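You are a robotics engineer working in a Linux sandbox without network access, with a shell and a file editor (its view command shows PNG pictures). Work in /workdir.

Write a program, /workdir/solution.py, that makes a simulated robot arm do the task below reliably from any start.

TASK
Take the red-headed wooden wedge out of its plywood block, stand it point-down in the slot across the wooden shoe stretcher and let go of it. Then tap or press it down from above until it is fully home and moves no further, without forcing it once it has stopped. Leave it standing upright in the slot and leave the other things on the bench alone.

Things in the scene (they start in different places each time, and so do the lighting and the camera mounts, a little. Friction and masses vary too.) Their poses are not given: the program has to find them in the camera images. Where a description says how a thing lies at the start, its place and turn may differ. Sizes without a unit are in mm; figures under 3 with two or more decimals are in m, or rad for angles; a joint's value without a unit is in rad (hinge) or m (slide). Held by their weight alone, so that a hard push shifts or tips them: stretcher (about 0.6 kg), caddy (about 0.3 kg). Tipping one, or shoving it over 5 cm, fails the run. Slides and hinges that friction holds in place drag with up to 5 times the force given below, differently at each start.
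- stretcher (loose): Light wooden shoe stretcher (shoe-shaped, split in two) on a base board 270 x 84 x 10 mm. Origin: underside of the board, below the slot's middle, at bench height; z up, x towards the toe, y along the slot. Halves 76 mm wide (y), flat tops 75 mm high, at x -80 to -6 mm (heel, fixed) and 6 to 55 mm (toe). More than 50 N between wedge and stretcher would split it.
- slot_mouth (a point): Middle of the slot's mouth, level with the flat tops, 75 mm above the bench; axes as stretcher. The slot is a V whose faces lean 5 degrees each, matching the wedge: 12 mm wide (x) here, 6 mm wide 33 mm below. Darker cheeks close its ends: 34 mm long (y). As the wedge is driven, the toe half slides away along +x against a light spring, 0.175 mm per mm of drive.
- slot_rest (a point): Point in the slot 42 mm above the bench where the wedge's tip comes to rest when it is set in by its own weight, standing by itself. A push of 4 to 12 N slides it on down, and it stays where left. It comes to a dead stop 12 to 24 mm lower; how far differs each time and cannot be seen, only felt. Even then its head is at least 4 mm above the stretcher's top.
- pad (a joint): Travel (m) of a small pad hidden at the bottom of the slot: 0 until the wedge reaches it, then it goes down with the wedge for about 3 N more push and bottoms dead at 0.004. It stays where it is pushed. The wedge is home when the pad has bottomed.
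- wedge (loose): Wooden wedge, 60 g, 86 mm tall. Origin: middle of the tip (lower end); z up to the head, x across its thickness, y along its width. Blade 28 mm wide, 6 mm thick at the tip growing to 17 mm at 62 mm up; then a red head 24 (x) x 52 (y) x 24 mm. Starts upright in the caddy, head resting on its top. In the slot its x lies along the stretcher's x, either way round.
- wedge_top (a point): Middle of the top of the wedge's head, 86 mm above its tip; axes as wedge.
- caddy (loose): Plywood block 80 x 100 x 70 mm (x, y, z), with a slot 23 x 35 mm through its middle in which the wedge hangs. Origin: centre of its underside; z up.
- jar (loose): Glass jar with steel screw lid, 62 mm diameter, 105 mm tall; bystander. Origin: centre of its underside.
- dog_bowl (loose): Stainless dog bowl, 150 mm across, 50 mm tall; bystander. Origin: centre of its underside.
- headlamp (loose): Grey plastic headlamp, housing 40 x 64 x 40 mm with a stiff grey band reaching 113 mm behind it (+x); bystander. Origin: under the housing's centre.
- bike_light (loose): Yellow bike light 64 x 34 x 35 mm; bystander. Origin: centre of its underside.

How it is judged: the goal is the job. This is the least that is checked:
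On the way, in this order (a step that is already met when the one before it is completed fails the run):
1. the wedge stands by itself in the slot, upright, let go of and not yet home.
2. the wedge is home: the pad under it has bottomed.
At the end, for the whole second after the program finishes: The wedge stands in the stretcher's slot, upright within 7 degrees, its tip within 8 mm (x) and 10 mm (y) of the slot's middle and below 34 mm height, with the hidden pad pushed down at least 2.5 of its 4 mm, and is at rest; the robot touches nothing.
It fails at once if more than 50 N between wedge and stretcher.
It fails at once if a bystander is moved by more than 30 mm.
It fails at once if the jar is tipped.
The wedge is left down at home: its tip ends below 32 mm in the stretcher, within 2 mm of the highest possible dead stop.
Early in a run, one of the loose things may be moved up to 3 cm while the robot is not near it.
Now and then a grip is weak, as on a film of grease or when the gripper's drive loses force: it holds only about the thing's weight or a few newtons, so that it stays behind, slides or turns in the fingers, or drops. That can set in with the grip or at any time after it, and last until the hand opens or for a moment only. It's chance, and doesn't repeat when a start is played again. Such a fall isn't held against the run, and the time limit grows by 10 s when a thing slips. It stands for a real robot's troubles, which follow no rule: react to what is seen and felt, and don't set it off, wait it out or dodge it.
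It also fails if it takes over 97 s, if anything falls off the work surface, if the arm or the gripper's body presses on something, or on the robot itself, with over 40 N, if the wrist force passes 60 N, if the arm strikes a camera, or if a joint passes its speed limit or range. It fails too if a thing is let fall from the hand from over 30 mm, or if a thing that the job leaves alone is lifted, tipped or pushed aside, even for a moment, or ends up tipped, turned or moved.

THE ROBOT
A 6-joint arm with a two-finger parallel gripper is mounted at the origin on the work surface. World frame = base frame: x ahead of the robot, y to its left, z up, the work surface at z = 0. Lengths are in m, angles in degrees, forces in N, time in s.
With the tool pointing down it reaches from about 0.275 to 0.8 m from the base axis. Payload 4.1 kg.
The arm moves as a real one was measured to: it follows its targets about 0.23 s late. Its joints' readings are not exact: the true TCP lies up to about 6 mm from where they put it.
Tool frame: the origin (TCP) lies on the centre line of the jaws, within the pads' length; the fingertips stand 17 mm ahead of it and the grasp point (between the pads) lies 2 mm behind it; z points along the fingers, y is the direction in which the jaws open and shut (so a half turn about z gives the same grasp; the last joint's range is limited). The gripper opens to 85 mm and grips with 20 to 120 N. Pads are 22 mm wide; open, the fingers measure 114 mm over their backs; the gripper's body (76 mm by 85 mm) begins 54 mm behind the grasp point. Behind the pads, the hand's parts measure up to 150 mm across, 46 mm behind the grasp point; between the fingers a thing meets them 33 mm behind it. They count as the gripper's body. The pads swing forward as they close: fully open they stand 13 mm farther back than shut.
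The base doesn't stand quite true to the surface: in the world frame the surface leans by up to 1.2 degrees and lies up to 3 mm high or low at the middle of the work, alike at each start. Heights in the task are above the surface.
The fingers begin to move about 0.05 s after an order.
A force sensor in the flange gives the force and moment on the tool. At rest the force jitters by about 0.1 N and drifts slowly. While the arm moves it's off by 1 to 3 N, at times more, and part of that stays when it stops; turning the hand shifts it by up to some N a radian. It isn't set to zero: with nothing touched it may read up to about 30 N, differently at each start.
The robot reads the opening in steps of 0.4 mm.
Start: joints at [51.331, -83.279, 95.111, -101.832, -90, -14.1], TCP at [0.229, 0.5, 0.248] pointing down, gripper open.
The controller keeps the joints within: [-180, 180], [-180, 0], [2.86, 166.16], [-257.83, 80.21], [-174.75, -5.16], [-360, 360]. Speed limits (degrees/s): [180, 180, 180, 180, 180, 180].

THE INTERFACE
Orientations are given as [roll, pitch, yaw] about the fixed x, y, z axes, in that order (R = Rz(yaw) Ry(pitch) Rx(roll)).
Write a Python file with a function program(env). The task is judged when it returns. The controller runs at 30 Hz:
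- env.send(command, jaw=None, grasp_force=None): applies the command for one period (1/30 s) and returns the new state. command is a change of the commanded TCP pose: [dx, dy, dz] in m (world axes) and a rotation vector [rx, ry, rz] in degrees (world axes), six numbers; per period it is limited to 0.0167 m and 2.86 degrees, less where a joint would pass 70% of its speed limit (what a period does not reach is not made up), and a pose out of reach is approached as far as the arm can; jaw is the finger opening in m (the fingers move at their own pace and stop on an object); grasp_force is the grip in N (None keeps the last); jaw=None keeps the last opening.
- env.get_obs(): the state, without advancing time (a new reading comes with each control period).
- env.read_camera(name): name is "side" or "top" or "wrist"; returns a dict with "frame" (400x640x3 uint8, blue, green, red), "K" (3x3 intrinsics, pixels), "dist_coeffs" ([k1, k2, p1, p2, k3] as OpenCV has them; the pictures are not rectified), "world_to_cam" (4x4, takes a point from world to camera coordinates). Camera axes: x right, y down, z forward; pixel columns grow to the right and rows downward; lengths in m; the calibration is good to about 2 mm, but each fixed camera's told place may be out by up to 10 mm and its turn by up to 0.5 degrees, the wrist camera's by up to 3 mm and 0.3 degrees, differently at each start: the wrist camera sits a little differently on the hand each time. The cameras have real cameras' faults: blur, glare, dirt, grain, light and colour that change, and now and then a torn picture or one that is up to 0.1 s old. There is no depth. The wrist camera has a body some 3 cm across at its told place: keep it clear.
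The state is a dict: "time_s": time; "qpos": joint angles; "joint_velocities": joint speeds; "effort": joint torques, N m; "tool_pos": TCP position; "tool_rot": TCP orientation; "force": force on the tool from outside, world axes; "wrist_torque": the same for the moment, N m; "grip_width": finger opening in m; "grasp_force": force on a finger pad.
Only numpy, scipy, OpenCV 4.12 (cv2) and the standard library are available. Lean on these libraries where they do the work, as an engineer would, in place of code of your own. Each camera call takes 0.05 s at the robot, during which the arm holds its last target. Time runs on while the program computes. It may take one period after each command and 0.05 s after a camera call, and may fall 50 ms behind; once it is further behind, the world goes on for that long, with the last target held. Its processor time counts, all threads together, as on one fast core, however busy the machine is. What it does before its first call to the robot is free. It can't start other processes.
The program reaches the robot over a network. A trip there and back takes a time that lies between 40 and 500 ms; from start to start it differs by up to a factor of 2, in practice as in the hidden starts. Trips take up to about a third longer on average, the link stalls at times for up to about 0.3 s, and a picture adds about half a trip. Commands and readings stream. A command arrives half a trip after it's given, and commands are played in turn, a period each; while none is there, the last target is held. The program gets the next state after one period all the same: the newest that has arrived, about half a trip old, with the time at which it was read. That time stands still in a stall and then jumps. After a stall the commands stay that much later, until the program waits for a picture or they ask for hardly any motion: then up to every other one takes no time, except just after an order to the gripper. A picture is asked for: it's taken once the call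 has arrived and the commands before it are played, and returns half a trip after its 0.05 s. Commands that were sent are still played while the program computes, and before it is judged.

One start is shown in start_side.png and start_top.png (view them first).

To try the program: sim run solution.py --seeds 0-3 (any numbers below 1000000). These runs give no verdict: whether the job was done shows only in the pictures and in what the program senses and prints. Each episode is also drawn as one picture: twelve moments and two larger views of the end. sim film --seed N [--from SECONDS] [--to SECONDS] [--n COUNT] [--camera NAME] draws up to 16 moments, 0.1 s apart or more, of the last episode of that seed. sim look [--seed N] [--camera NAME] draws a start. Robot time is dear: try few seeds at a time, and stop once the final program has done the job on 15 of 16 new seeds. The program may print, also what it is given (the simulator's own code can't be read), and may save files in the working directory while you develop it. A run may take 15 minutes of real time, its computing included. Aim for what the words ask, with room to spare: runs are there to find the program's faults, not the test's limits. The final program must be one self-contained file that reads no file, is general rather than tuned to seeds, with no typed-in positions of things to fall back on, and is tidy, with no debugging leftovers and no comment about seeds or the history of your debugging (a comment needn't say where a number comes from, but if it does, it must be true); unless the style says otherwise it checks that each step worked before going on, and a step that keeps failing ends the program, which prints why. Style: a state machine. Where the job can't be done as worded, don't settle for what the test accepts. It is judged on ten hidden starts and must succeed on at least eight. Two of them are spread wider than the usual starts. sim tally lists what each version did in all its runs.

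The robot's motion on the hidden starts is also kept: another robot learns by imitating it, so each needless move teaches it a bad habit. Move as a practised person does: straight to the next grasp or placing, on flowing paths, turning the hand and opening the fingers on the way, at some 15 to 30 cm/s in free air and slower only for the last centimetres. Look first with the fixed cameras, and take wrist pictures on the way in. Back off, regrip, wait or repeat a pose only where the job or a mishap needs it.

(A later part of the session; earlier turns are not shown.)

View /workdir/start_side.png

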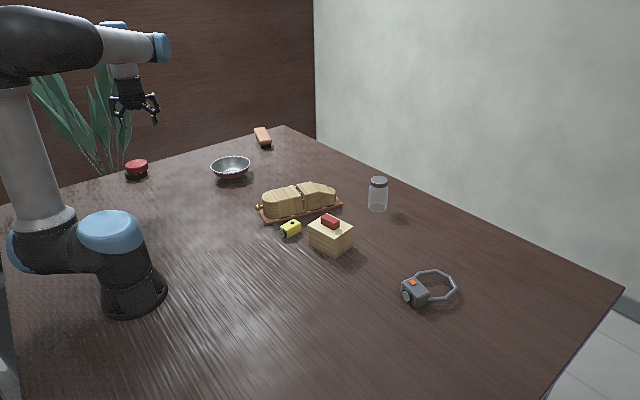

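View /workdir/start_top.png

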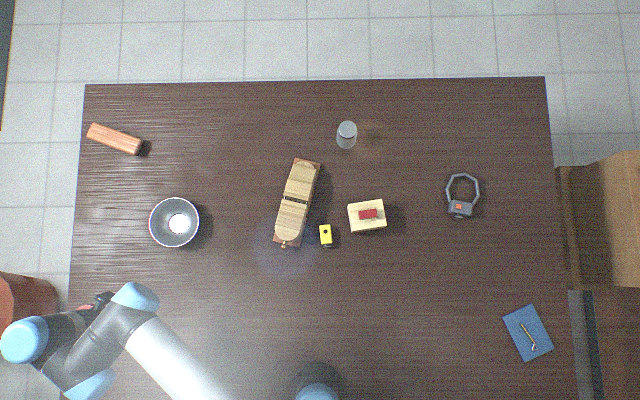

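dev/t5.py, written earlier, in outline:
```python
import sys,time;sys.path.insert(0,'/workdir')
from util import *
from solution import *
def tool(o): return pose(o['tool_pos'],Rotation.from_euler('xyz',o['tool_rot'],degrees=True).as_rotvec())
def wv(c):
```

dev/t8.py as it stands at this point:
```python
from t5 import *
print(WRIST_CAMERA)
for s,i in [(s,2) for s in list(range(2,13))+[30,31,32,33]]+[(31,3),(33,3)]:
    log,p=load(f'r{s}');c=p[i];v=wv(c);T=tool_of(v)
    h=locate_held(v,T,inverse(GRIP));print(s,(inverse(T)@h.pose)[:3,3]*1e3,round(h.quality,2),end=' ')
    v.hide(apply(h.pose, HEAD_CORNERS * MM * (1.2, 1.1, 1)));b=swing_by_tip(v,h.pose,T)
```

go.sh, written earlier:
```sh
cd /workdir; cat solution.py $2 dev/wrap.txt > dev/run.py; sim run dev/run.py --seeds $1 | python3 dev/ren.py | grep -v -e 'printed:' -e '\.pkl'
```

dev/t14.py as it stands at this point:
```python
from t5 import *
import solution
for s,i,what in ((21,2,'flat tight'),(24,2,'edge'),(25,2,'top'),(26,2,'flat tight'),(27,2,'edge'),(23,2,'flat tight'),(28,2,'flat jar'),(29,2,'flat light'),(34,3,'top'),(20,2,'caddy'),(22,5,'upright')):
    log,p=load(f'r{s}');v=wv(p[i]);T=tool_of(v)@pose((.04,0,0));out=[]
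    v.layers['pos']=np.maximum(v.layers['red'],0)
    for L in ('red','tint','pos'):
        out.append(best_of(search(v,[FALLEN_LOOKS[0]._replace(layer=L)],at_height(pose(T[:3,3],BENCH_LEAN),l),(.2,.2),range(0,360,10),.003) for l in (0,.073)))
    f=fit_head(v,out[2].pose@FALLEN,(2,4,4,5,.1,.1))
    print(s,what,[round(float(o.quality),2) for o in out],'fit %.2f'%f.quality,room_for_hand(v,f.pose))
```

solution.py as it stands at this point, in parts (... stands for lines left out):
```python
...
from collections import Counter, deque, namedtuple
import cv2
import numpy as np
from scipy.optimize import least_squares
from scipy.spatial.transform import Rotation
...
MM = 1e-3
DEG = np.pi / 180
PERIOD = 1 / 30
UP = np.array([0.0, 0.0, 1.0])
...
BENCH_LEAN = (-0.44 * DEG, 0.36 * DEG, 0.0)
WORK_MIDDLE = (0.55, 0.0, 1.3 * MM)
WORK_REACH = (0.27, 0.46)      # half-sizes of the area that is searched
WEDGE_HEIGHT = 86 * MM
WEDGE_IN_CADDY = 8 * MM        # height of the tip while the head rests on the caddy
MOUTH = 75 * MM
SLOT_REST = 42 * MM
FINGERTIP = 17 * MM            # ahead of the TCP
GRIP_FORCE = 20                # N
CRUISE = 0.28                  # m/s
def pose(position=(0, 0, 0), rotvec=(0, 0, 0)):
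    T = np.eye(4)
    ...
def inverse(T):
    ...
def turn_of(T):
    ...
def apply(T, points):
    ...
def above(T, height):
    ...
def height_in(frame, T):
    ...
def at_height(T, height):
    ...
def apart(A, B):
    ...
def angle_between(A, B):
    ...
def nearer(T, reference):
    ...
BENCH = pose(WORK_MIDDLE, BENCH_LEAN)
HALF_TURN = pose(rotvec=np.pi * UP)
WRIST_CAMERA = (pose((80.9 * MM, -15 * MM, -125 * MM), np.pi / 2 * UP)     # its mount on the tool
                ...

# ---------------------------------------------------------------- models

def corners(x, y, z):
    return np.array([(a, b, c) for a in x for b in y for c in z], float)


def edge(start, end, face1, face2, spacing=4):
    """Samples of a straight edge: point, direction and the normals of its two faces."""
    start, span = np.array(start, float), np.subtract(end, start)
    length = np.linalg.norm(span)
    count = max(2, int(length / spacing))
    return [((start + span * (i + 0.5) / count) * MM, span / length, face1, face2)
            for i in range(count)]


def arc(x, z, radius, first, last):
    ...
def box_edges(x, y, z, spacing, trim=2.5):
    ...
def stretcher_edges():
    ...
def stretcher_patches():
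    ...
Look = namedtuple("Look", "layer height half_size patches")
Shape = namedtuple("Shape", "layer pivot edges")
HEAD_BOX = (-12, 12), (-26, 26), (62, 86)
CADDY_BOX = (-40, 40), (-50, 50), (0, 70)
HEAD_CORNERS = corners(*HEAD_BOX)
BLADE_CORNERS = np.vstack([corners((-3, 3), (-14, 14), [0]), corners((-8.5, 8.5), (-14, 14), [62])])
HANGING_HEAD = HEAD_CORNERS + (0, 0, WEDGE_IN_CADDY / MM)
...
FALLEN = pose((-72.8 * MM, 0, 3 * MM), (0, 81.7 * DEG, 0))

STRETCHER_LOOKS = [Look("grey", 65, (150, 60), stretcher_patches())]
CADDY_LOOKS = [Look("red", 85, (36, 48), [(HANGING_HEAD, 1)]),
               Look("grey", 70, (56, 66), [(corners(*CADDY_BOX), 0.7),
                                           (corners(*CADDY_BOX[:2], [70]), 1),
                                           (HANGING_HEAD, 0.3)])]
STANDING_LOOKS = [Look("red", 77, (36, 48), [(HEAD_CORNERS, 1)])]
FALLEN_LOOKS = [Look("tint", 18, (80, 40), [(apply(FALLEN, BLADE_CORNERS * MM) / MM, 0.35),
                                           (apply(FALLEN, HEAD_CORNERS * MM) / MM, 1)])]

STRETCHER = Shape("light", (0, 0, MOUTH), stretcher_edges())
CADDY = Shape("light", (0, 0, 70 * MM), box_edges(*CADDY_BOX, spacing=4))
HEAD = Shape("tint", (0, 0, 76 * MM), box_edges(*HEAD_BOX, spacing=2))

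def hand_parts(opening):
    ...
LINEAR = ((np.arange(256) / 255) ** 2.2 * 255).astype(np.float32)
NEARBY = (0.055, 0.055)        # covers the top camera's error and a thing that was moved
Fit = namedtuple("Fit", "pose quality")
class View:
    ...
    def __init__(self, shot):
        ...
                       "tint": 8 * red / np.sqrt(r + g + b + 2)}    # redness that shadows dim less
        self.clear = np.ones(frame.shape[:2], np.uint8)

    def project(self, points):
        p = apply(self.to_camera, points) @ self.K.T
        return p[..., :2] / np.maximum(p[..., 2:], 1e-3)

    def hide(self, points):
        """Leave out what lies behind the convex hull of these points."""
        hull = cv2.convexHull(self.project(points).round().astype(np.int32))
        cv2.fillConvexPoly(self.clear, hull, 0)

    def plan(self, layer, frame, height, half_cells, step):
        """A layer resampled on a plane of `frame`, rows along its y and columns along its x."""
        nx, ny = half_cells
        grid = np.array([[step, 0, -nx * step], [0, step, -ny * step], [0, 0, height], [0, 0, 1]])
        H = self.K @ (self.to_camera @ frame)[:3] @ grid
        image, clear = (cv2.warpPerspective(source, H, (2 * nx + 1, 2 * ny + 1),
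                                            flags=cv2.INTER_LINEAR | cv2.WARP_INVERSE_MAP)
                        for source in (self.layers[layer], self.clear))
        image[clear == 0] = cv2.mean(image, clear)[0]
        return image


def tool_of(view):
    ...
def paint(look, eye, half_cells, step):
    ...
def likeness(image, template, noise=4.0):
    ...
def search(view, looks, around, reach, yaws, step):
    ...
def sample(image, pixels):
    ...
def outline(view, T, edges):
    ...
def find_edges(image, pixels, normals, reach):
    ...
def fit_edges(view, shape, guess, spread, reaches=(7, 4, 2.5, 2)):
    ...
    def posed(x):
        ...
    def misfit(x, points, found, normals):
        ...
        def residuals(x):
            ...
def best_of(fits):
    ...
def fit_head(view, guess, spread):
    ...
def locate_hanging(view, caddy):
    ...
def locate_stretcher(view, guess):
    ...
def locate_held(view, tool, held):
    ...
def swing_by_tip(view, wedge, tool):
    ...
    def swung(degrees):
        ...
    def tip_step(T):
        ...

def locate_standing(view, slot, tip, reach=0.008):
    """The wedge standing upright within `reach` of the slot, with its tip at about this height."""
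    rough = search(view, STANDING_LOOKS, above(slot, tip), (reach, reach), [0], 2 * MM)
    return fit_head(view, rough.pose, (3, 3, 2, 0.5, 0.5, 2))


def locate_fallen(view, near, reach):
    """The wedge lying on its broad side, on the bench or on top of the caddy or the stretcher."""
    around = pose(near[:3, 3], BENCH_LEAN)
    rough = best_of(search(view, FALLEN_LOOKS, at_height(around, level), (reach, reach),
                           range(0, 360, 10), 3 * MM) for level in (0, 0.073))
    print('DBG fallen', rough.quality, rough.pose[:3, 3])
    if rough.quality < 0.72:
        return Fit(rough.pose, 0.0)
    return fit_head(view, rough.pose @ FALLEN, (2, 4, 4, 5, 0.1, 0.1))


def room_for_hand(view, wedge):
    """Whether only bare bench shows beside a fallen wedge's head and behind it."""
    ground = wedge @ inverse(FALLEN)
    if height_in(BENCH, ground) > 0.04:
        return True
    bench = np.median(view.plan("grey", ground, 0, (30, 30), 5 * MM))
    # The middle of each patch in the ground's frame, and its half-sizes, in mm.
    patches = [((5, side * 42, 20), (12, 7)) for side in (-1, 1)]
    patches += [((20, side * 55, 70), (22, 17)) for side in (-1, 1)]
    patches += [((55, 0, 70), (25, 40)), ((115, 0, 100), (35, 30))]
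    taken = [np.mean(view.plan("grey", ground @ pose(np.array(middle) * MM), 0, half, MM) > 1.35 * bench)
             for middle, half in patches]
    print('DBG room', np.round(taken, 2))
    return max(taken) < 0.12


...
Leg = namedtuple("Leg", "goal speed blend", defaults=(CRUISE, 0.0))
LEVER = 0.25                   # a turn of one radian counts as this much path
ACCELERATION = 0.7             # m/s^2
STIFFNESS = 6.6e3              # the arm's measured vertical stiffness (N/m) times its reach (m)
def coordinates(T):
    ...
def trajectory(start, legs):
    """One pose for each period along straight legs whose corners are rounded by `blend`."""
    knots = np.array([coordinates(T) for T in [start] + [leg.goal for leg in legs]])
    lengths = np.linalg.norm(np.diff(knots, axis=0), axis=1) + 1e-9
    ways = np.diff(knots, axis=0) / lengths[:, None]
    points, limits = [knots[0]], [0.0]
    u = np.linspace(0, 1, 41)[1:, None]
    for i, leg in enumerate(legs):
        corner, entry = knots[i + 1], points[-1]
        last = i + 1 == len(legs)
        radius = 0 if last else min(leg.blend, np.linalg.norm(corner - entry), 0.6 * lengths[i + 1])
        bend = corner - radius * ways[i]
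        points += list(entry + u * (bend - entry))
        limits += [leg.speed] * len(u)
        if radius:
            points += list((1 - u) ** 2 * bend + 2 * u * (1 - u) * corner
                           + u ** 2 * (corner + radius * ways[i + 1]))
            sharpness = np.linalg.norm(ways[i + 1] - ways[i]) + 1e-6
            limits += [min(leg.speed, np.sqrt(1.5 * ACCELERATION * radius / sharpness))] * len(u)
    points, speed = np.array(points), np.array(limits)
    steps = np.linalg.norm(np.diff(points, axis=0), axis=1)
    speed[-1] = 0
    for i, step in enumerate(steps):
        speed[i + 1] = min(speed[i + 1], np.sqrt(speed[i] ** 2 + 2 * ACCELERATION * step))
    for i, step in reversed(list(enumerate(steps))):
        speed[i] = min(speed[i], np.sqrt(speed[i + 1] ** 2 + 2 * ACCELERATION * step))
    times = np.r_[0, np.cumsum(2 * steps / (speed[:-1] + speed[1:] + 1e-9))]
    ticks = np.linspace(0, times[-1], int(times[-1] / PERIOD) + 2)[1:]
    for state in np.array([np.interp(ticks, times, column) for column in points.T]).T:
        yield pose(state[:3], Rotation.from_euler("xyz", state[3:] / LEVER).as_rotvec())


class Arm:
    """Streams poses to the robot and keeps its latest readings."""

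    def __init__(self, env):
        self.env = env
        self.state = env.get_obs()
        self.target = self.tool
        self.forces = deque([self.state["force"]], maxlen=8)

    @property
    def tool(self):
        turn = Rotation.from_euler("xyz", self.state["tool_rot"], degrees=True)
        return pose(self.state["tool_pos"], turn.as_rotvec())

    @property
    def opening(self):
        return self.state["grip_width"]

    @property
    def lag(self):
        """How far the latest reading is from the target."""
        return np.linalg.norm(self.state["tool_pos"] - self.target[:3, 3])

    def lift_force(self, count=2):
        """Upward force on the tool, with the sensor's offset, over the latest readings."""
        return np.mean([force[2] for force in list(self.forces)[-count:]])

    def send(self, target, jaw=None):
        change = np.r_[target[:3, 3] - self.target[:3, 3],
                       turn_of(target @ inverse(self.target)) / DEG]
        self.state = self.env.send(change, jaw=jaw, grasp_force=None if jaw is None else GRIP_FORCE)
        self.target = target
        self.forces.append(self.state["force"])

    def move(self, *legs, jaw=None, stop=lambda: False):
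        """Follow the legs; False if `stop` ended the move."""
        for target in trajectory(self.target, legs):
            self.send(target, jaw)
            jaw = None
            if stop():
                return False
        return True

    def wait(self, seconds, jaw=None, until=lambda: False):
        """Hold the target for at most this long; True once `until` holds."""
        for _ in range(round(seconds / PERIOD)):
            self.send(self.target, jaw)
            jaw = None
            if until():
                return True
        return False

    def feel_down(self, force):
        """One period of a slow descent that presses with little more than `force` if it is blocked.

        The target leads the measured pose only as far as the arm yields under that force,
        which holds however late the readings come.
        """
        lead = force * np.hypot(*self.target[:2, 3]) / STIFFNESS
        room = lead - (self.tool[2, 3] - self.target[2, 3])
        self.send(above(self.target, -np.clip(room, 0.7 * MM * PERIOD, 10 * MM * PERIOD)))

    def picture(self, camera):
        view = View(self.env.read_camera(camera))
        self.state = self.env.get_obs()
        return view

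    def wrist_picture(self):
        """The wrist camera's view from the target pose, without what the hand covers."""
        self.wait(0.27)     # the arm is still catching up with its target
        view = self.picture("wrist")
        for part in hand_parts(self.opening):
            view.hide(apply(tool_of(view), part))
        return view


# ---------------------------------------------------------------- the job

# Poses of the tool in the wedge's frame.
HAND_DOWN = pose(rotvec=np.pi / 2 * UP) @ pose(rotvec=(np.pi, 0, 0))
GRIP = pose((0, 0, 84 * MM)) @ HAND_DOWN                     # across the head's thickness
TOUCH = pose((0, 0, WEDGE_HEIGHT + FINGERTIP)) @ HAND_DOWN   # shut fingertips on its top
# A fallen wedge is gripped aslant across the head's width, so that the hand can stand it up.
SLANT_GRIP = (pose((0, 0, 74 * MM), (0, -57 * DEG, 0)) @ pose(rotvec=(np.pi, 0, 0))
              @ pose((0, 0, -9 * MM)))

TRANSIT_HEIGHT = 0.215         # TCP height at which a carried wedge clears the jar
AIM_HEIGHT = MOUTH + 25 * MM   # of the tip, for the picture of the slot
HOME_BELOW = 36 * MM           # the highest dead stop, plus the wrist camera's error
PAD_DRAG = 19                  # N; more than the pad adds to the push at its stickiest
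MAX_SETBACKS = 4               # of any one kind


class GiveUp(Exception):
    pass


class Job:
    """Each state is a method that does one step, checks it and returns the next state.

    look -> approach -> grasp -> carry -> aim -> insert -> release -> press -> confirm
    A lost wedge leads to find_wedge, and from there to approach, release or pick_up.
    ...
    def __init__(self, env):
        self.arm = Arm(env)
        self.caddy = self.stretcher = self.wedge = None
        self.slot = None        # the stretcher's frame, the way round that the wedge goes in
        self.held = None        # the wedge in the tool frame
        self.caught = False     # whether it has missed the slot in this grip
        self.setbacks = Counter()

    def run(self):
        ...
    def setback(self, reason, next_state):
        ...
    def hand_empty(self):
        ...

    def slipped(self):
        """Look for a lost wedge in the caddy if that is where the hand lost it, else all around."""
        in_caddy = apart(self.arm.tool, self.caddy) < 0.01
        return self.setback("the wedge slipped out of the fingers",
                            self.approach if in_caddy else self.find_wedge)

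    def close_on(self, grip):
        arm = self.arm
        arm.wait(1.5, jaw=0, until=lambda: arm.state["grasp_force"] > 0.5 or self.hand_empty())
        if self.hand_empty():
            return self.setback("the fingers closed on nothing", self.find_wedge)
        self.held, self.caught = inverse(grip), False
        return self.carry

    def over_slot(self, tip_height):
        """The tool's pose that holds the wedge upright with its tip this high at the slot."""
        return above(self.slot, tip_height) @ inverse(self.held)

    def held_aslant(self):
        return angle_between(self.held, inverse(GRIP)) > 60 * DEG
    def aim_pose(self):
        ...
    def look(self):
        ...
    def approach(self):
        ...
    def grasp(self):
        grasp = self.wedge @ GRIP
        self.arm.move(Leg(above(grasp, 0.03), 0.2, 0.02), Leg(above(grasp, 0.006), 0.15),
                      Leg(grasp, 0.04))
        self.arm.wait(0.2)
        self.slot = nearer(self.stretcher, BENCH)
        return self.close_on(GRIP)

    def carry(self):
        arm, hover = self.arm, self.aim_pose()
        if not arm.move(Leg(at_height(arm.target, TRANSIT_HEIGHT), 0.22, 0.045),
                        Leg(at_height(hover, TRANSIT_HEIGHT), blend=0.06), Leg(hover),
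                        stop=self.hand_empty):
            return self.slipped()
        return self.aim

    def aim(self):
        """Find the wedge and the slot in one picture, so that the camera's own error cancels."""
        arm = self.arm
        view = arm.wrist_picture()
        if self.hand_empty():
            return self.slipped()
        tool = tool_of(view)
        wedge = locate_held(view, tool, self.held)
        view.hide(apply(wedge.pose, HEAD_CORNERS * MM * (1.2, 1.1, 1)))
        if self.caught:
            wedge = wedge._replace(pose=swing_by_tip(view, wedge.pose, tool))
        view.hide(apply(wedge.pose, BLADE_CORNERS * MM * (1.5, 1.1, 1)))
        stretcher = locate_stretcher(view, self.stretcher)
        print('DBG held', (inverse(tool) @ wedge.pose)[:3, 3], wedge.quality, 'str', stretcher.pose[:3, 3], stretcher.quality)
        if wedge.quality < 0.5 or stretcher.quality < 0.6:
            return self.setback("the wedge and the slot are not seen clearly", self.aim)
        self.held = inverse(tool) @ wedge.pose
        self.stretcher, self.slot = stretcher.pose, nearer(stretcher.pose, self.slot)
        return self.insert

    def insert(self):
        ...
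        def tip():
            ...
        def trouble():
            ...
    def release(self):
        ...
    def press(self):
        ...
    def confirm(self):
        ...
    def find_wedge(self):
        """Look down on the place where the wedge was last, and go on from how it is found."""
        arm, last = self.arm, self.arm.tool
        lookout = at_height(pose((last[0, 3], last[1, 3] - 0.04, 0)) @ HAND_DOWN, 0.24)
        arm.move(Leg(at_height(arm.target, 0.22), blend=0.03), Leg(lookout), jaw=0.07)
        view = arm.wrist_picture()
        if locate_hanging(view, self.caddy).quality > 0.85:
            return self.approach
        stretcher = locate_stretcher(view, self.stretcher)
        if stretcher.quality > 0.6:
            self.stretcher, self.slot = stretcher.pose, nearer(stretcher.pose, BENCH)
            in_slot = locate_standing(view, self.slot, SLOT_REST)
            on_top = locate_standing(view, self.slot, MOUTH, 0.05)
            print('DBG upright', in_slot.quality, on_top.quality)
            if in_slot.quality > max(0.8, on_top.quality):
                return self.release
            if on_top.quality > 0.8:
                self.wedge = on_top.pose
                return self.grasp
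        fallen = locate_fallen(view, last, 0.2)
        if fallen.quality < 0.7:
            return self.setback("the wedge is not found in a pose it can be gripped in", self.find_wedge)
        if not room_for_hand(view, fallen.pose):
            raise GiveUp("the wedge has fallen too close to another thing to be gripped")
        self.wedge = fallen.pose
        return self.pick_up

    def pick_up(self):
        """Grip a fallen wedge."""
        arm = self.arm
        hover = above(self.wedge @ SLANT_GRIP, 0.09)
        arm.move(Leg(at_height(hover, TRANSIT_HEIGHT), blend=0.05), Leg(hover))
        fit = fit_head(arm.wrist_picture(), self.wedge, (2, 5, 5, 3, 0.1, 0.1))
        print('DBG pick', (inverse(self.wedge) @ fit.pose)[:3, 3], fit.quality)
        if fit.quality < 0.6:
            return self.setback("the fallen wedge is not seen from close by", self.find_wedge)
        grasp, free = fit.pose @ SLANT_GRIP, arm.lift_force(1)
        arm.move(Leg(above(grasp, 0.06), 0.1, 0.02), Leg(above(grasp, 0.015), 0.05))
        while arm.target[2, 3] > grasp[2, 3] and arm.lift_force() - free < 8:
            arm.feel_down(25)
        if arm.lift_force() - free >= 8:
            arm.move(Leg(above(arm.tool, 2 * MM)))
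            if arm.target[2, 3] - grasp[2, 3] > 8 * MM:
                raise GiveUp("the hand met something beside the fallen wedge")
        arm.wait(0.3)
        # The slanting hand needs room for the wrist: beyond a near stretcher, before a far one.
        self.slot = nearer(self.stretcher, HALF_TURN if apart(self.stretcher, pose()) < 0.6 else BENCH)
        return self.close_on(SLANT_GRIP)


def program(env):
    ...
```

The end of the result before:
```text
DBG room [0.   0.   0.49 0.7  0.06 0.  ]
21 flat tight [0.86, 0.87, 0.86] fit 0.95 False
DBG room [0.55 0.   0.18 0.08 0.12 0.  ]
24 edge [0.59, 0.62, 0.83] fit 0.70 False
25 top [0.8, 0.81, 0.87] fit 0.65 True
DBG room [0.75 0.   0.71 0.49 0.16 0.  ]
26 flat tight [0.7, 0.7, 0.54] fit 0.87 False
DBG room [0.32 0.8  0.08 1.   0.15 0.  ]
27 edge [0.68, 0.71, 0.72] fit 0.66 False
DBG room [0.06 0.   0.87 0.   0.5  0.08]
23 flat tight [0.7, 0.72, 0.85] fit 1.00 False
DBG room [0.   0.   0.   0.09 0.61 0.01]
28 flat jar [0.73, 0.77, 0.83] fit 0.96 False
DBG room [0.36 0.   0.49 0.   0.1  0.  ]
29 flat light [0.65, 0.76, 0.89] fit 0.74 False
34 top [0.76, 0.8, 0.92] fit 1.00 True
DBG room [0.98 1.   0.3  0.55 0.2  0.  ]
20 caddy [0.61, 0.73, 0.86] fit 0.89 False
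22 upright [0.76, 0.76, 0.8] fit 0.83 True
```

```bash
cd /workdir; python3 - <<'E'
s=open('solution.py').read()
def rep(a,b,n=1):
    global s
    assert a in s,a
    s=s.replace(a,b,n)
def between(a,b,new):
    global s
    i=s.index(a);j=s.index(b,i) if b else len(s)
    s=s[:i]+new+s[j:]
between('def room_for_hand','# ------','''# Patches that must be free round a fallen wedge: middle (x, y, z) and half-sizes in its ground frame.
ROOM_AT_HEAD = ([((5, s * 42, 20), (12, 7)) for s in (-1, 1)]
                + [((20, s * 55, 70), (22, 17)) for s in (-1, 1)]
                + [((55, 0, 70), (25, 40)), ((115, 0, 100), (35, 30))])
ROOM_AT_BLADE = ([((-32, s * 30, 20), (12, 6)) for s in (-1, 1)]
                 + [((-32, s * 48, 60), (18, 12)) for s in (-1, 1)])
ROOM_TO_LAY = [((30, 0, z), (125, 85)) for z in (0, 70)]


def is_bare(view, ground, patches, share=0.12):
    """Whether the patches are in sight and, but for a small share, no brighter than the bench."""
    bench = np.median(view.plan("grey", ground, 0, (30, 30), 5 * MM))
    return all(np.mean(view.plan("grey", ground @ pose(np.array(middle) * MM), 0, np.array(half) // 2,
                                 2 * MM, hidden=np.inf) > 1.35 * bench) < share
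               for middle, half in patches)


def free_spot(view, ground):
    """The nearest ground frame within easy reach that has bare bench all round it, or None."""
    shifts = np.arange(-0.24, 0.25, 0.04)
    spots = [ground @ pose((x, y, 0), yaw * DEG * UP)
             for x in shifts for y in shifts for yaw in (0, -90, 90, 180)]
    spots = [spot for spot in spots if 0.36 < apart(spot, np.eye(4)) < 0.68 and spot[0, 3] > 0.3]
    spots.sort(key=lambda spot: apart(spot, ground) + 0.05 * angle_between(spot, ground))
    return next((spot for spot in spots if is_bare(view, spot, ROOM_TO_LAY, 0.005)), None)


''')
rep("def plan(self, layer, frame, height, half_cells, step):","def plan(self, layer, frame, height, half_cells, step, hidden=None):")
rep('''rows along its y and columns along its x."""''','''rows along its y and columns along its x.

        What is out of sight gets the value `hidden`, or else the mean of the rest.
        """''')
rep("image[clear == 0] = cv2.mean(image, clear)[0]","image[clear == 0] = cv2.mean(image, clear)[0] if hidden is None else hidden")
rep("rough.quality < 0.72","rough.quality < 0.68")
between("        if not room_for_hand(view","    def pick_up",'''        self.wedge, ground = fallen.pose, fallen.pose @ inverse(FALLEN)
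        if height_in(BENCH, ground) > 0.04 or is_bare(view, ground, ROOM_AT_HEAD):
            return self.pick_up
        self.spot = free_spot(view, ground) if is_bare(view, ground, ROOM_AT_BLADE) else None
        if self.spot is None:
            raise GiveUp("the wedge has fallen too close to other things to be gripped")
        return self.lay_clear

    def lower_to(self, goal):
        """Come down to a pose just over a surface, feeling the last of the way."""
        arm, free = self.arm, self.arm.lift_force(1)
        arm.move(Leg(above(goal, 0.06), 0.12, 0.02), Leg(above(goal, 0.012), 0.05))
        while arm.target[2, 3] > goal[2, 3]:
            arm.feel_down(30)
            if arm.lift_force() - free > 10:
                arm.move(Leg(above(arm.tool, 2 * MM)))
                if arm.target[2, 3] - goal[2, 3] > 8 * MM:
                    raise GiveUp("the hand met something beside the fallen wedge")
                break
        arm.wait(0.3)

    def lay_clear(self):
        """Lift a hemmed-in wedge by its blade and lay it where there is room to grip its head."""
        arm, ground = self.arm, self.wedge @ inverse(FALLEN)
        grasp = nearer(ground @ BLADE_GRIP, arm.target)
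        place = above(self.spot @ inverse(ground) @ grasp, 2 * MM)
        arm.move(Leg(at_height(grasp, 0.2), blend=0.04), Leg(above(grasp, 0.11)), jaw=0.044)
        self.lower_to(grasp)
        if not self.close_fingers():
            return self.setback("the fingers closed on nothing", self.find_wedge)
        if not arm.move(Leg(above(grasp, 0.15), 0.2, 0.03), Leg(above(place, 0.15), blend=0.03),
                        Leg(above(place, 0.1)), stop=self.hand_empty):
            return self.setback("the wedge slipped out of the fingers", self.find_wedge)
        self.lower_to(place)
        arm.wait(0.2, jaw=0.07)
        self.wedge = self.spot @ FALLEN
        return self.pick_up

''')
between("    def pick_up","        fit = fit_head(arm.wrist",'''    def pick_up(self):
        """Grip a fallen wedge's head aslant."""
        arm = self.arm
        hover = above(self.wedge @ SLANT_GRIP, 0.09)
        arm.move(Leg(at_height(arm.target, TRANSIT_HEIGHT), blend=0.06),
                 Leg(at_height(hover, TRANSIT_HEIGHT), blend=0.05), Leg(hover))
''')
between("        grasp, free = fit.pose @ SLANT_GRIP","        # The slanting hand needs",'''        self.lower_to(fit.pose @ SLANT_GRIP)
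''')
between("    def close_on","    def over_slot",'''    def close_fingers(self):
        """True if they close on something."""
        arm = self.arm
        arm.wait(1.5, jaw=0, until=lambda: arm.state["grasp_force"] > 0.5 or self.hand_empty())
        return not self.hand_empty()

    def take(self, grip):
        if not self.close_fingers():
            return self.setback("the fingers closed on nothing", self.find_wedge)
        self.held, self.caught = inverse(grip), False
        return self.carry

''')
s=s.replace("self.close_on(","self.take(")
rep("        self.held = None ","        self.spot = None        # where to lay a fallen wedge that is hemmed in\n        self.held = None ")
rep('''
TRANSIT_HEIGHT''','''# In a fallen wedge's ground frame: straight down on the blade.
BLADE_GRIP = pose((-32 * MM, 0, 20.5 * MM), (np.pi, 0, 0))

TRANSIT_HEIGHT''')
rep("approach, release or pick_up.","whichever step fits how it is found.")
open('solution.py','w').write(s)
E
cd dev; cat > t14.py <<'E'
from t5 import *
import solution
solution.print=lambda *a,**k:None
ims=[]
for s,i,what in ((21,2,'flat tight'),(24,2,'edge'),(26,2,'flat tight'),(27,2,'edge'),(23,2,'flat tight'),(28,2,'flat jar'),(29,2,'flat light')):
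    log,p=load(f'r{s}');v=wv(p[i]);T=tool_of(v)@pose((.04,0,0))
    f=locate_fallen(v,T,.2);g=f.pose@inverse(FALLEN);t=time.process_time();sp=free_spot(v,g)
    print(s,what,'%.2f'%f.quality,is_bare(v,g,ROOM_AT_HEAD),is_bare(v,g,ROOM_AT_BLADE),None if sp is None else sp[:3,3],time.process_time()-t)
    im=p[i]['frame'].copy()
    if sp is not None:
        cv2.polylines(im,[v.project(apply(sp,np.array([(-95,-85,0),(155,-85,0),(155,85,0),(-95,85,0)])*MM)).astype('i4')],True,(0,255,0));cv2.circle(im,tuple(v.project(sp[:3,3]).astype(int).tolist()),4,(0,255,0))
    ims.append(im)
cv2.imwrite('m.png',grid(ims,3))
E
python3 t14.py
```

View /workdir/dev/m.png

```text
21 flat tight 0.95 False False [0.338 0.18  0.   ] 0.4840190529999999
24 edge 0.00 False False [ 0.416 -0.206 -0.162] 1.1977080370000004
26 flat tight 0.98 False False None 0.8929941760000002
27 edge 0.55 False True [ 0.623 -0.022  0.002] 0.5081928319999998
23 flat tight 0.41 False False [0.364 0.112 0.002] 0.16504459999999987
28 flat jar 0.96 False True [ 0.426 -0.103  0.003] 0.3843308289999996
29 flat light 0.74 False True [ 0.586 -0.098  0.004] 0.1525355709999996
```

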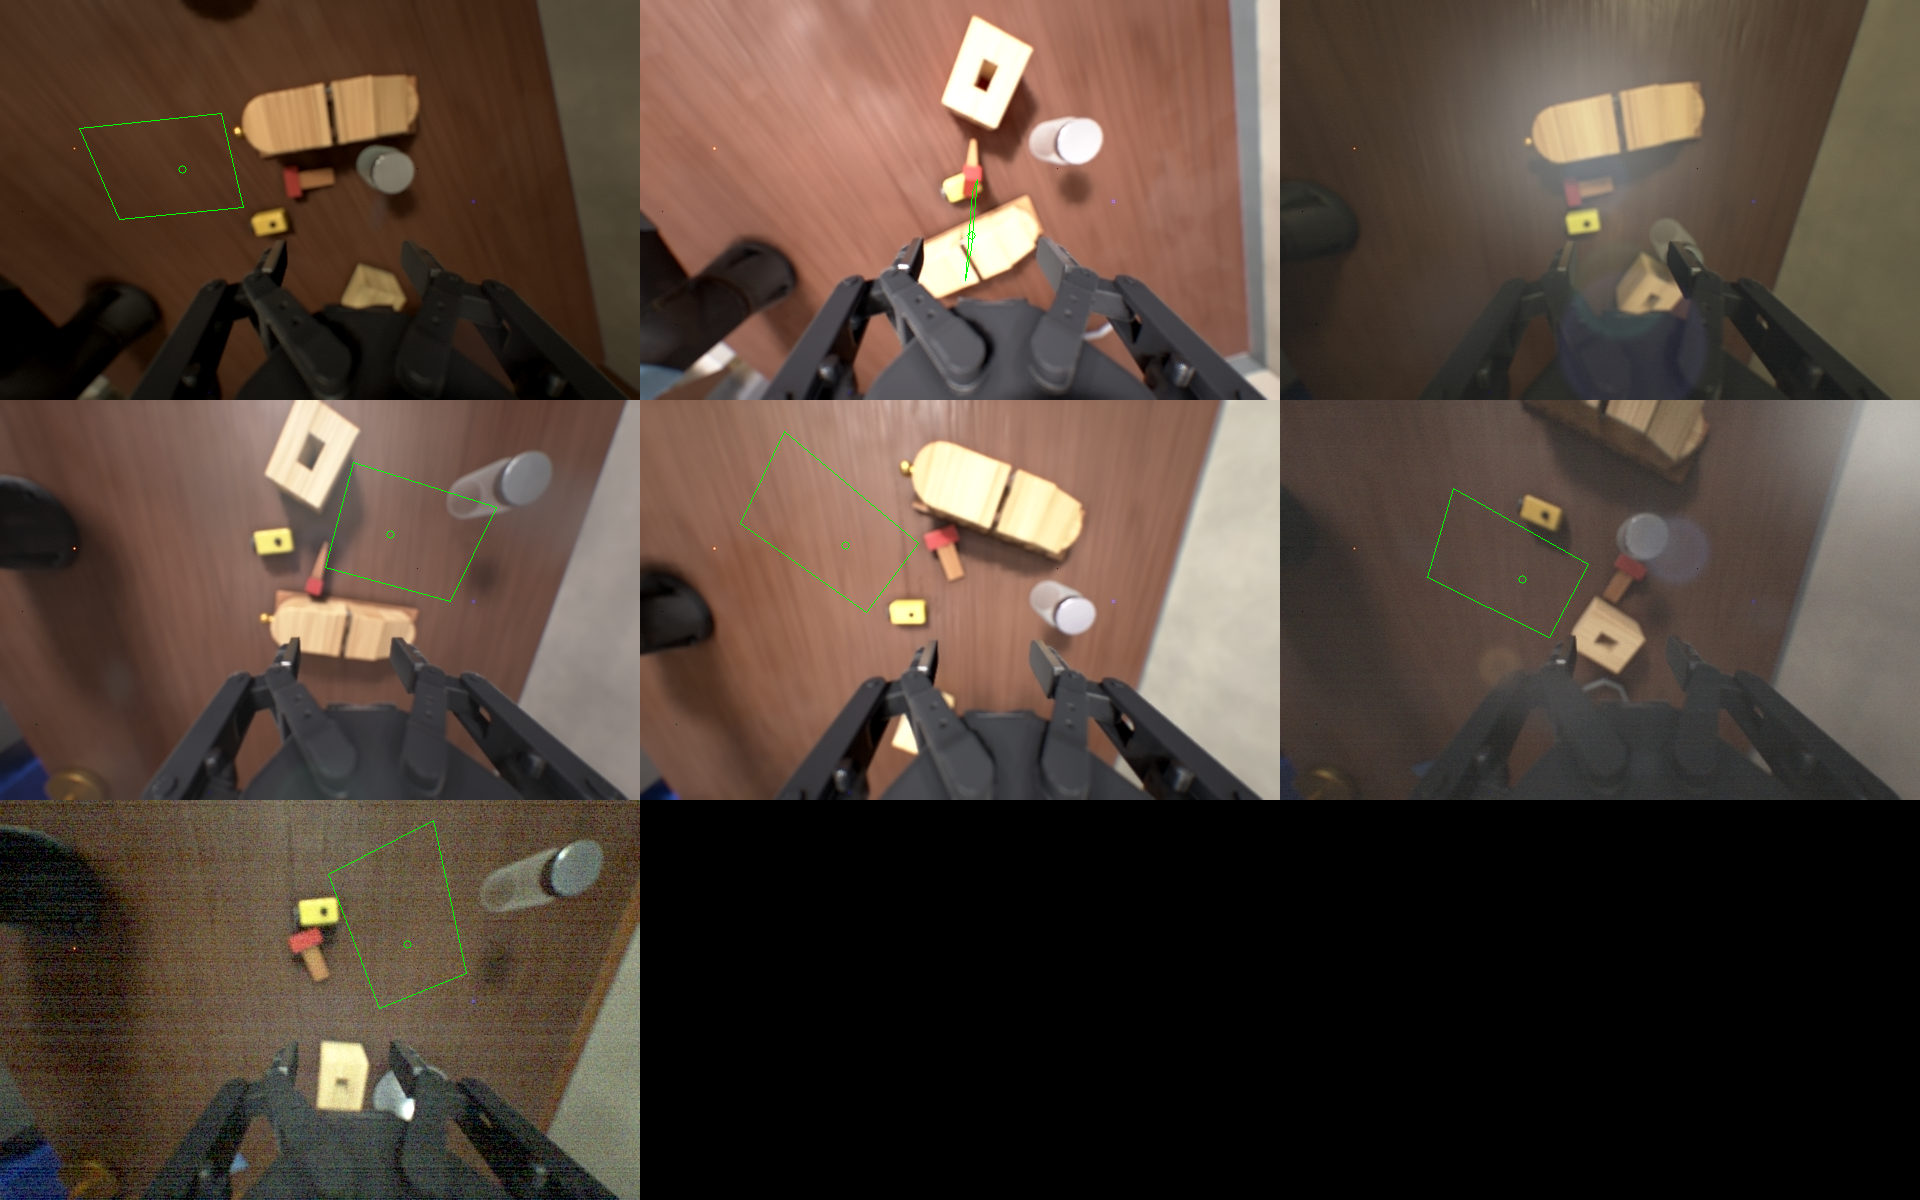

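```bash
cd /workdir; python3 - <<'E'
s=open('solution.py').read()
def rep(a,b,n=1):
    global s
    assert a in s,a
    s=s.replace(a,b,n)
def between(a,b,new):
    global s
    i=s.index(a);j=s.index(b,i) if b else len(s)
    s=s[:i]+new+s[j:]
between('def locate_fallen','# Patches','''def locate_fallen(view, near):
    """The wedge lying on its broad side, on the bench or on top of the caddy or the stretcher."""
    around = pose(near[:3, 3], BENCH_LEAN)
    roughs = [search(view, FALLEN_LOOKS, at_height(around, level), (0.2, 0.2), range(0, 360, 10), 3 * MM)
              for level in (0, 0.073)]
    print('DBG fallen', [(r.quality, r.pose[:3, 3]) for r in roughs])
    return best_of([Fit(near, 0.0)] + [fit_head(view, rough.pose @ FALLEN, (2, 4, 4, 5, 0.1, 0.1))
                                       for rough in roughs if rough.quality > 0.65])


''')
between('def is_bare','# ------','''def mark_clutter(view):
    """Add a layer that is 1 where the picture is brighter than the bench round it, or of another hue."""
    red, light = (cv2.GaussianBlur(view.layers[layer], (0, 0), 1.2) for layer in ("red", "light"))
    grey, hue = (np.clip(image, 0, 255).astype(np.uint8)
                 for image in (16 * np.sqrt(light), 100 + 100 * red / (light + 3)))
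    clutter = ((grey > 1.35 * cv2.medianBlur(grey, 151))
               | (cv2.absdiff(hue, cv2.medianBlur(hue, 151)) > 30))
    view.layers["clutter"] = clutter.astype(np.float32)


def is_bare(view, ground, patches, share=0.12):
    """Whether the patches are in sight and free of clutter, but for a small share."""
    return all(view.plan("clutter", ground @ pose(np.array(middle) * MM), 0, np.array(half) // 2,
                         2 * MM, hidden=1).mean() < share for middle, half in patches)


def in_reach(ground):
    """Whether the wrist can stand behind the head of a wedge that lies here."""
    wrist = ground @ pose((0.11, 0, 0))
    return all(0.3 < apart(T, np.eye(4)) < 0.75 for T in (ground, wrist))


def free_spot(view, ground):
    """The nearest ground frame in reach that has bare bench all round it, or None."""
    shifts = np.arange(-0.24, 0.25, 0.04)
    spots = [ground @ pose((x, y, 0), yaw * DEG * UP)
             for x in shifts for y in shifts for yaw in (0, -90, 90, 180)]
    spots.sort(key=lambda spot: apart(spot, ground) + 0.05 * angle_between(spot, ground))
    return next((spot for spot in spots
                 if in_reach(spot) and is_bare(view, spot, ROOM_TO_LAY, 0.01)), None)


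''')
rep("locate_fallen(view, last, 0.2)","locate_fallen(view, last)")
rep('''        if height_in(BENCH, ground) > 0.04 or is_bare(view, ground, ROOM_AT_HEAD):''','''        mark_clutter(view)
        if height_in(BENCH, ground) > 0.04 or (in_reach(ground) and is_bare(view, ground, ROOM_AT_HEAD)):''')
rep("((-32, s * 30, 20), (12, 6))","((-34, s * 31, 20), (10, 5))")
rep("((-32, s * 48, 60), (18, 12))","((-34, s * 48, 55), (14, 10))")
rep("((5, s * 42, 20), (12, 7))","((5, s * 43, 20), (12, 6))")
rep("((55, 0, 70), (25, 40))","((58, 0, 70), (22, 40))")
open('solution.py','w').write(s)
E
cd dev; sed -i 's/locate_fallen(v,T,.2);/locate_fallen(v,T);mark_clutter(v);/; s/im=p\[i\]\[.frame.\].copy()/im=p[i]["frame"].copy();im[v.layers["clutter"]>0,0]=255/' t14.py; python3 t14.py
```

View /workdir/dev/m.png

```text
21 flat tight 0.95 False False [0.338 0.18  0.   ] 0.2847630139999997
24 edge 0.00 False False [0.379 0.104 0.087] 0.3024002699999997
26 flat tight 0.98 False False [0.342 0.07  0.002] 0.3412709739999995
27 edge 0.55 False False None 0.5968425370000006
23 flat tight 0.41 False False [0.364 0.112 0.002] 0.23595711299999955
28 flat jar 0.96 False True [ 0.426 -0.103  0.003] 0.34654391399999973
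29 flat light 0.74 False False [ 0.586 -0.098  0.004] 0.3091424610000004
```

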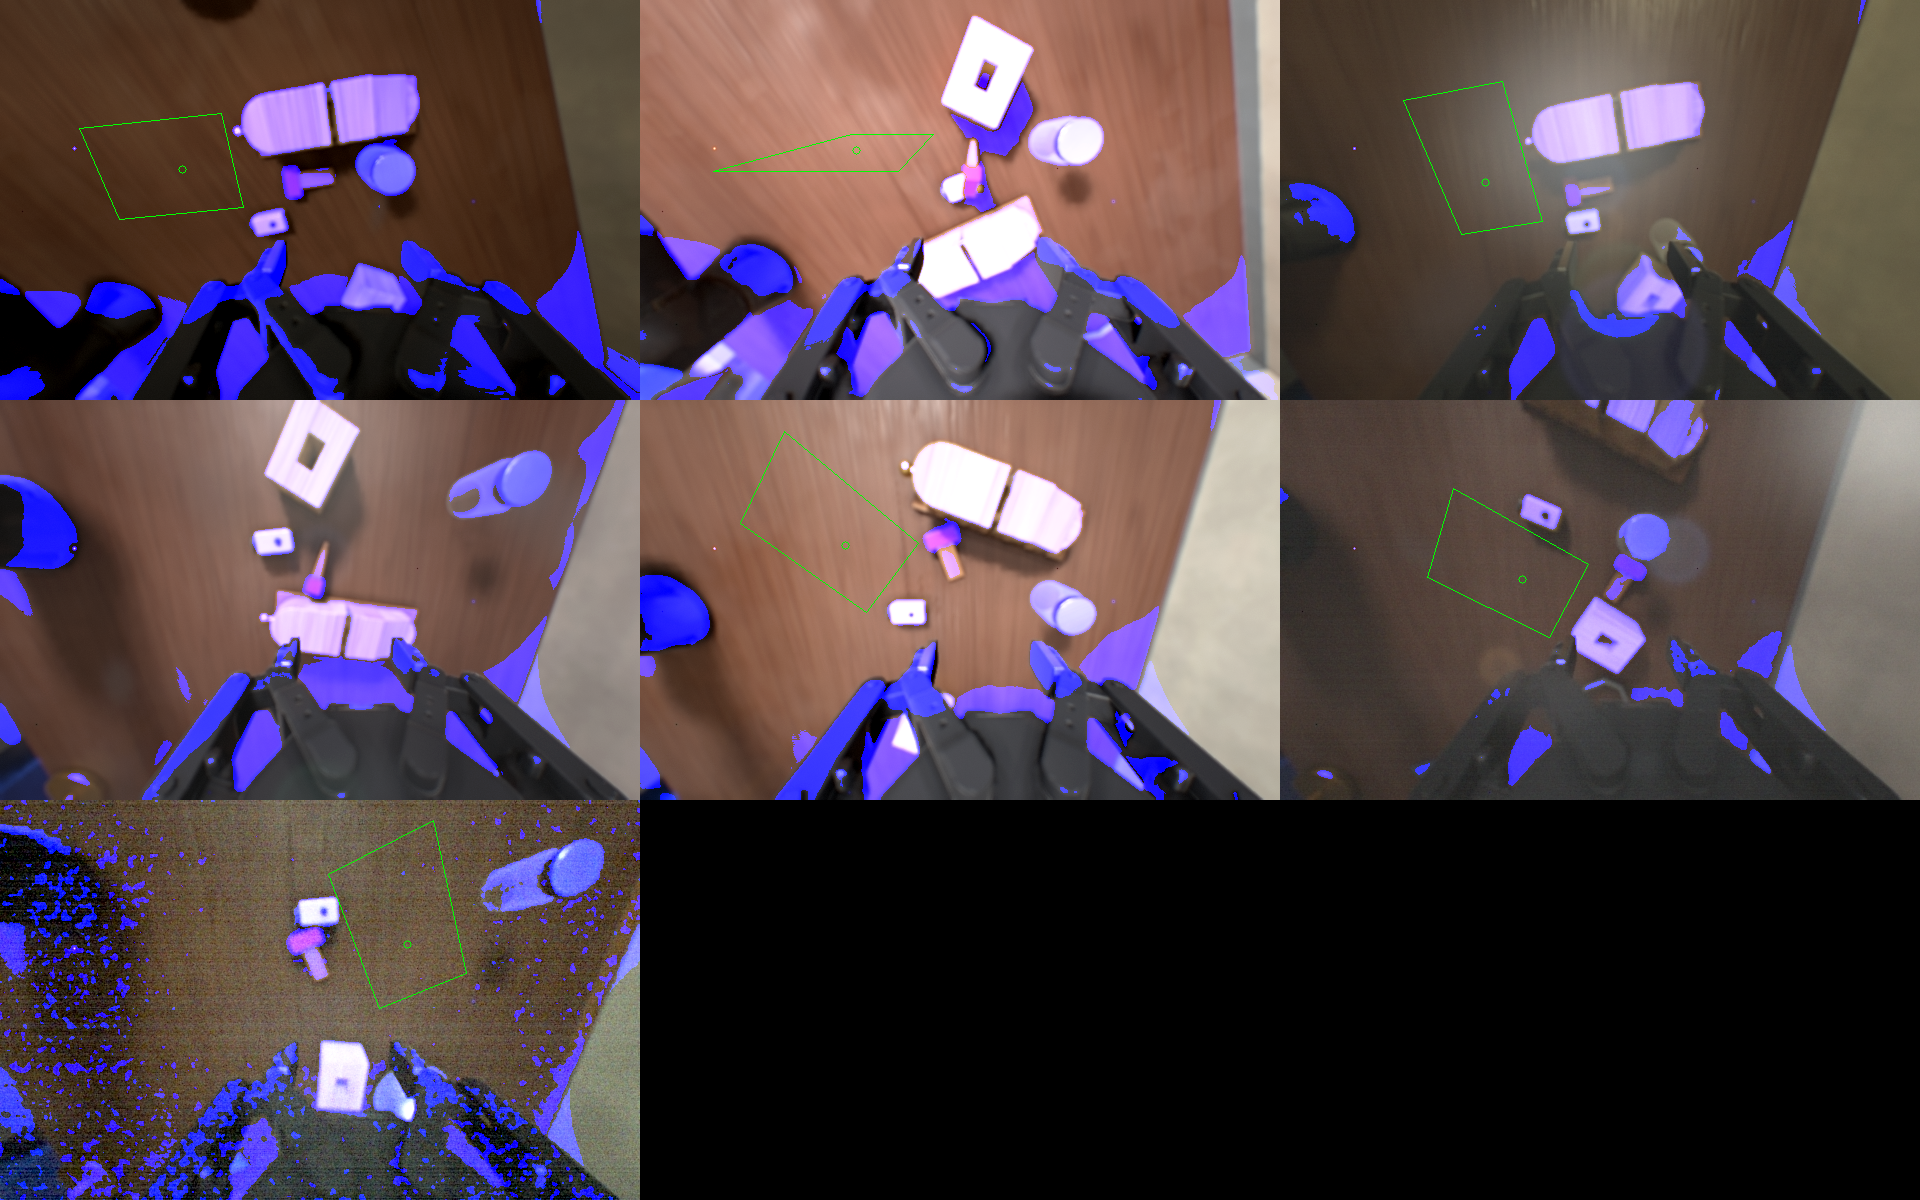

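```bash
cd /workdir; python3 - <<'E'
s=open('solution.py').read()
def rep(a,b,n=1):
    global s
    assert a in s,a
    s=s.replace(a,b,n)
rep('FALLEN_LOOKS = [Look("tint"','FALLEN_LOOKS = [Look("flush"')
rep('''    around = pose(near[:3, 3], BENCH_LEAN)
''','''    # Pale neighbours have a strongly negative tint, which would outweigh the blade.
    tint = view.layers["tint"]
    view.layers["flush"] = np.maximum(tint, np.percentile(tint[view.clear > 0], 25))
    around = pose(near[:3, 3], BENCH_LEAN)
''')
rep('''def mark_clutter(view):
    """Add a layer that is 1 where the picture is brighter than the bench round it, or of another hue."""''','''def mark_clutter(view, wedge):
    """Add a layer that is 1 where anything but the wedge differs from the bench round it."""''')
rep('''astype(np.float32)


def is_bare''','''astype(np.float32)
    for part in (HEAD_CORNERS, BLADE_CORNERS):
        cv2.fillConvexPoly(view.layers["clutter"], view.hull(apply(wedge, grown(part, 4))), 0)


def is_bare''')
rep('''    def hide(self, points):
        """Leave out what lies behind the convex hull of these points."""
        hull = cv2.convexHull(self.project(points).round().astype(np.int32))
        cv2.fillConvexPoly(self.clear, hull, 0)
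''','''    def hull(self, points):
        return cv2.convexHull(self.project(points).round().astype(np.int32))

    def hide(self, points):
        """Leave out what lies behind the convex hull of these points."""
        cv2.fillConvexPoly(self.clear, self.hull(points), 0)
''')
rep('''def edge(start''','''def grown(points, margin):
    """The corners of a box-like part moved outwards by `margin` mm, in m."""
    return (points + margin * np.sign(points - points.mean(0))) * MM


def edge(start''')
rep("HEAD_CORNERS * MM * (1.2, 1.1, 1)","grown(HEAD_CORNERS, 2)")
rep("BLADE_CORNERS * MM * (1.5, 1.1, 1)","grown(BLADE_CORNERS, 2)")
rep("mark_clutter(view)\n","mark_clutter(view, fallen.pose)\n")
open('solution.py','w').write(s)
E
cd dev; sed -i 's/mark_clutter(v)/mark_clutter(v,f.pose)/' t14.py; python3 t14.py; sed -i 's/HEAD_CORNERS \* MM \* (1.2, 1.1, 1)/grown(HEAD_CORNERS,2)/' t8.py; python3 t8.py | tail -17 | awk '{printf "%s/%s ",$(NF-1),$NF}'; cd ..; bash dev/go.sh 28,29,35,36 dev/drop.txt | grep -v -e block -e look -e upright
```

```text
21 flat tight 0.95 False False [0.338 0.18  0.   ] 0.1794253589999999
24 edge 0.70 False False [0.369 0.076 0.002] 0.21599608699999973
26 flat tight 0.98 False False [0.342 0.07  0.002] 0.48050032699999967
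27 edge 0.66 False False [ 0.302 -0.033  0.002] 0.3815152470000003
23 flat tight 1.00 False True [0.37  0.11  0.003] 0.29033503399999994
28 flat jar 0.96 False True [ 0.426 -0.103  0.003] 0.48940207100000066
29 flat light 0.74 False False [ 0.476 -0.146  0.004] 0.3013823939999991
0.35/0.0 0.13/-1.0 0.21/-1.5 0.16/0.0 0.14/-0.5 0.13/-1.5 0.11/0.0 0.05/-1.0 0.33/-0.5 0.17/-0.5 0.19/-0.0 0.06/3.5 0.22/3.0 0.23/-1.5 1.06/1.0 0.86/5.0 0.18/-1.5 seed 28: ran (19.37 s, 1.3 s of it while the program computed)
  peaks (forces smoothed over 0.04 s; joint_speed as a share of its limit): {'wrist_N': 5.88, 'joint_speed': 0.36}
    DBG wedge [ 0.57984279 -0.1983088   0.01078062] 0.9634146341463414
    drop at 40
    At 8.9 s the wedge slipped out of the fingers.
    DBG fallen [(np.float32(0.63388807), array([ 0.55546478, -0.01247807,  0.00136149])), (np.float32(0.5401545), array([ 0.56893952, -0.01210812,  0.07427758]))]
    At 10.9 s the wedge is not found in a pose it can be gripped in.
    DBG fallen [(np.float32(0.598163), array([ 0.56409733, -0.01238114,  0.0013065 ])), (np.float32(0.52351415), array([ 0.57085028, -0.01891857,  0.07431787]))]
    At 12.5 s the wedge is not found in a pose it can be gripped in.
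    DBG fallen [(np.float32(0.58342344), array([ 0.56130245, -0.0156693 ,  0.00134932])), (np.float32(0.49973285), array([ 0.56877319, -0.02674365,  0.07439102]))]
    At 14.2 s the wedge is not found in a pose it can be gripped in.
    DBG fallen [(np.float32(0.5845147), array([ 0.5600733 , -0.01580816,  0.00135811])), (np.float32(0.477836), array([ 0.56353263, -0.04524676,  0.07456604]))]
    At 16.0 s the wedge is not found in a pose it can be gripped in.
    DBG fallen [(np.float32(0.27839372), array([ 0.55542409, -0.03101985,  0.00150414])), (np.float32(0.34840068), array([ 0.5680392 , -0.04987761,  0.07457329]))]
    Giving up: the wedge is not found in a pose it can be gripped in.
seed 29: ran (13.55 s, 0.48 s of it while the program computed)
  peaks (forces smoothed over 0.04 s; joint_speed as a share of its limit): {'wrist_N': 6.51, 'joint_speed': 0.29}
    DBG wedge [ 0.46599855 -0.34177079  0.01285141] 0.9878048780487805
    drop at 92
    At 10.4 s the wedge slipped out of the fingers.
    DBG fallen [(np.float32(0.85881144), array([0.34223297, 0.16338879, 0.0013507 ])), (np.float32(0.77284336), array([0.35344897, 0.18701927, 0.07410235]))]
    Giving up: the wedge has fallen too close to other things to be gripped.
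seed 35: ran (33.94 s, 1.43 s of it while the program computed)
  peaks (forces smoothed over 0.04 s; joint_speed as a share of its limit): {'wrist_N': 3.88, 'joint_speed': 0.34}
    DBG wedge [0.56682583 0.2643023  0.00745611] 0.8658536585365854
    drop at 57
    At 8.1 s the wedge slipped out of the fingers.
    DBG fallen [(np.float32(0.88060933), array([ 0.43504319, -0.1112966 ,  0.00287704])), (np.float32(0.78069276), array([ 0.44088876, -0.08865129,  0.07567   ]))]
    At 18.4 s the fingers closed on nothing.
    At 23.7 s the fingers closed on nothing.
    DBG fallen [(np.float32(0.5936377), array([ 0.43012603, -0.12461673,  0.00301023])), (np.float32(0.450734), array([ 0.42589693, -0.15064505,  0.07624029]))]
    At 25.7 s the wedge is not found in a pose it can be gripped in.
    DBG fallen [(np.float32(0.44084534), array([ 0.43193585, -0.13648531,  0.00309001])), (np.float32(0.40723088), array([ 0.41610412, -0.15247497,  0.07631588]))]
    At 27.3 s the wedge is not found in a pose it can be gripped in.
    DBG fallen [(np.float32(0.30238363), array([ 0.29545845, -0.33224054,  0.00545089])), (np.float32(0.37330794), array([ 0.42987213, -0.57011844,  0.07943674]))]
    At 29.0 s the wedge is not found in a pose it can be gripped in.
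    DBG fallen [(np.float32(0.34386075), array([ 0.55094633, -0.515497  ,  0.00525292])), (np.float32(0.36172232), array([ 0.43140954, -0.60493086,  0.07969443]))]
    At 30.6 s the wedge is not found in a pose it can be gripped in.
    DBG fallen [(np.float32(0.36113784), array([ 0.59635204, -0.44978909,  0.004463  ])), (np.float32(0.37832218), array([ 0.42994559, -0.63388209,  0.07992597]))]
    Giving up: the wedge is not found in a pose it can be gripped in.
seed 36: ran (11.02 s, 0.68 s of it while the program computed)
  peaks (forces smoothed over 0.04 s; joint_speed as a share of its limit): {'wrist_N': 6.47, 'joint_speed': 0.29}
    DBG wedge [ 0.64289622 -0.0870877   0.0094289 ] 1.0
    drop at 33
    At 7.6 s the wedge slipped out of the fingers.
    DBG fallen [(np.float32(0.84649736), array([ 0.51924635, -0.06074354,  0.00195973])), (np.float32(0.7278937), array([ 0.53135074, -0.03985257,  0.07472683]))]
    Giving up: the wedge has fallen too close to other things to be gripped.
seed 28 drawn, picture: /workdir/pics/film_60_28.png
seed 29 drawn, picture: /workdir/pics/film_60_29.png
seed 35 drawn, picture: /workdir/pics/film_60_35.png
seed 36 drawn, picture: /workdir/pics/film_60_36.png
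4 run
```

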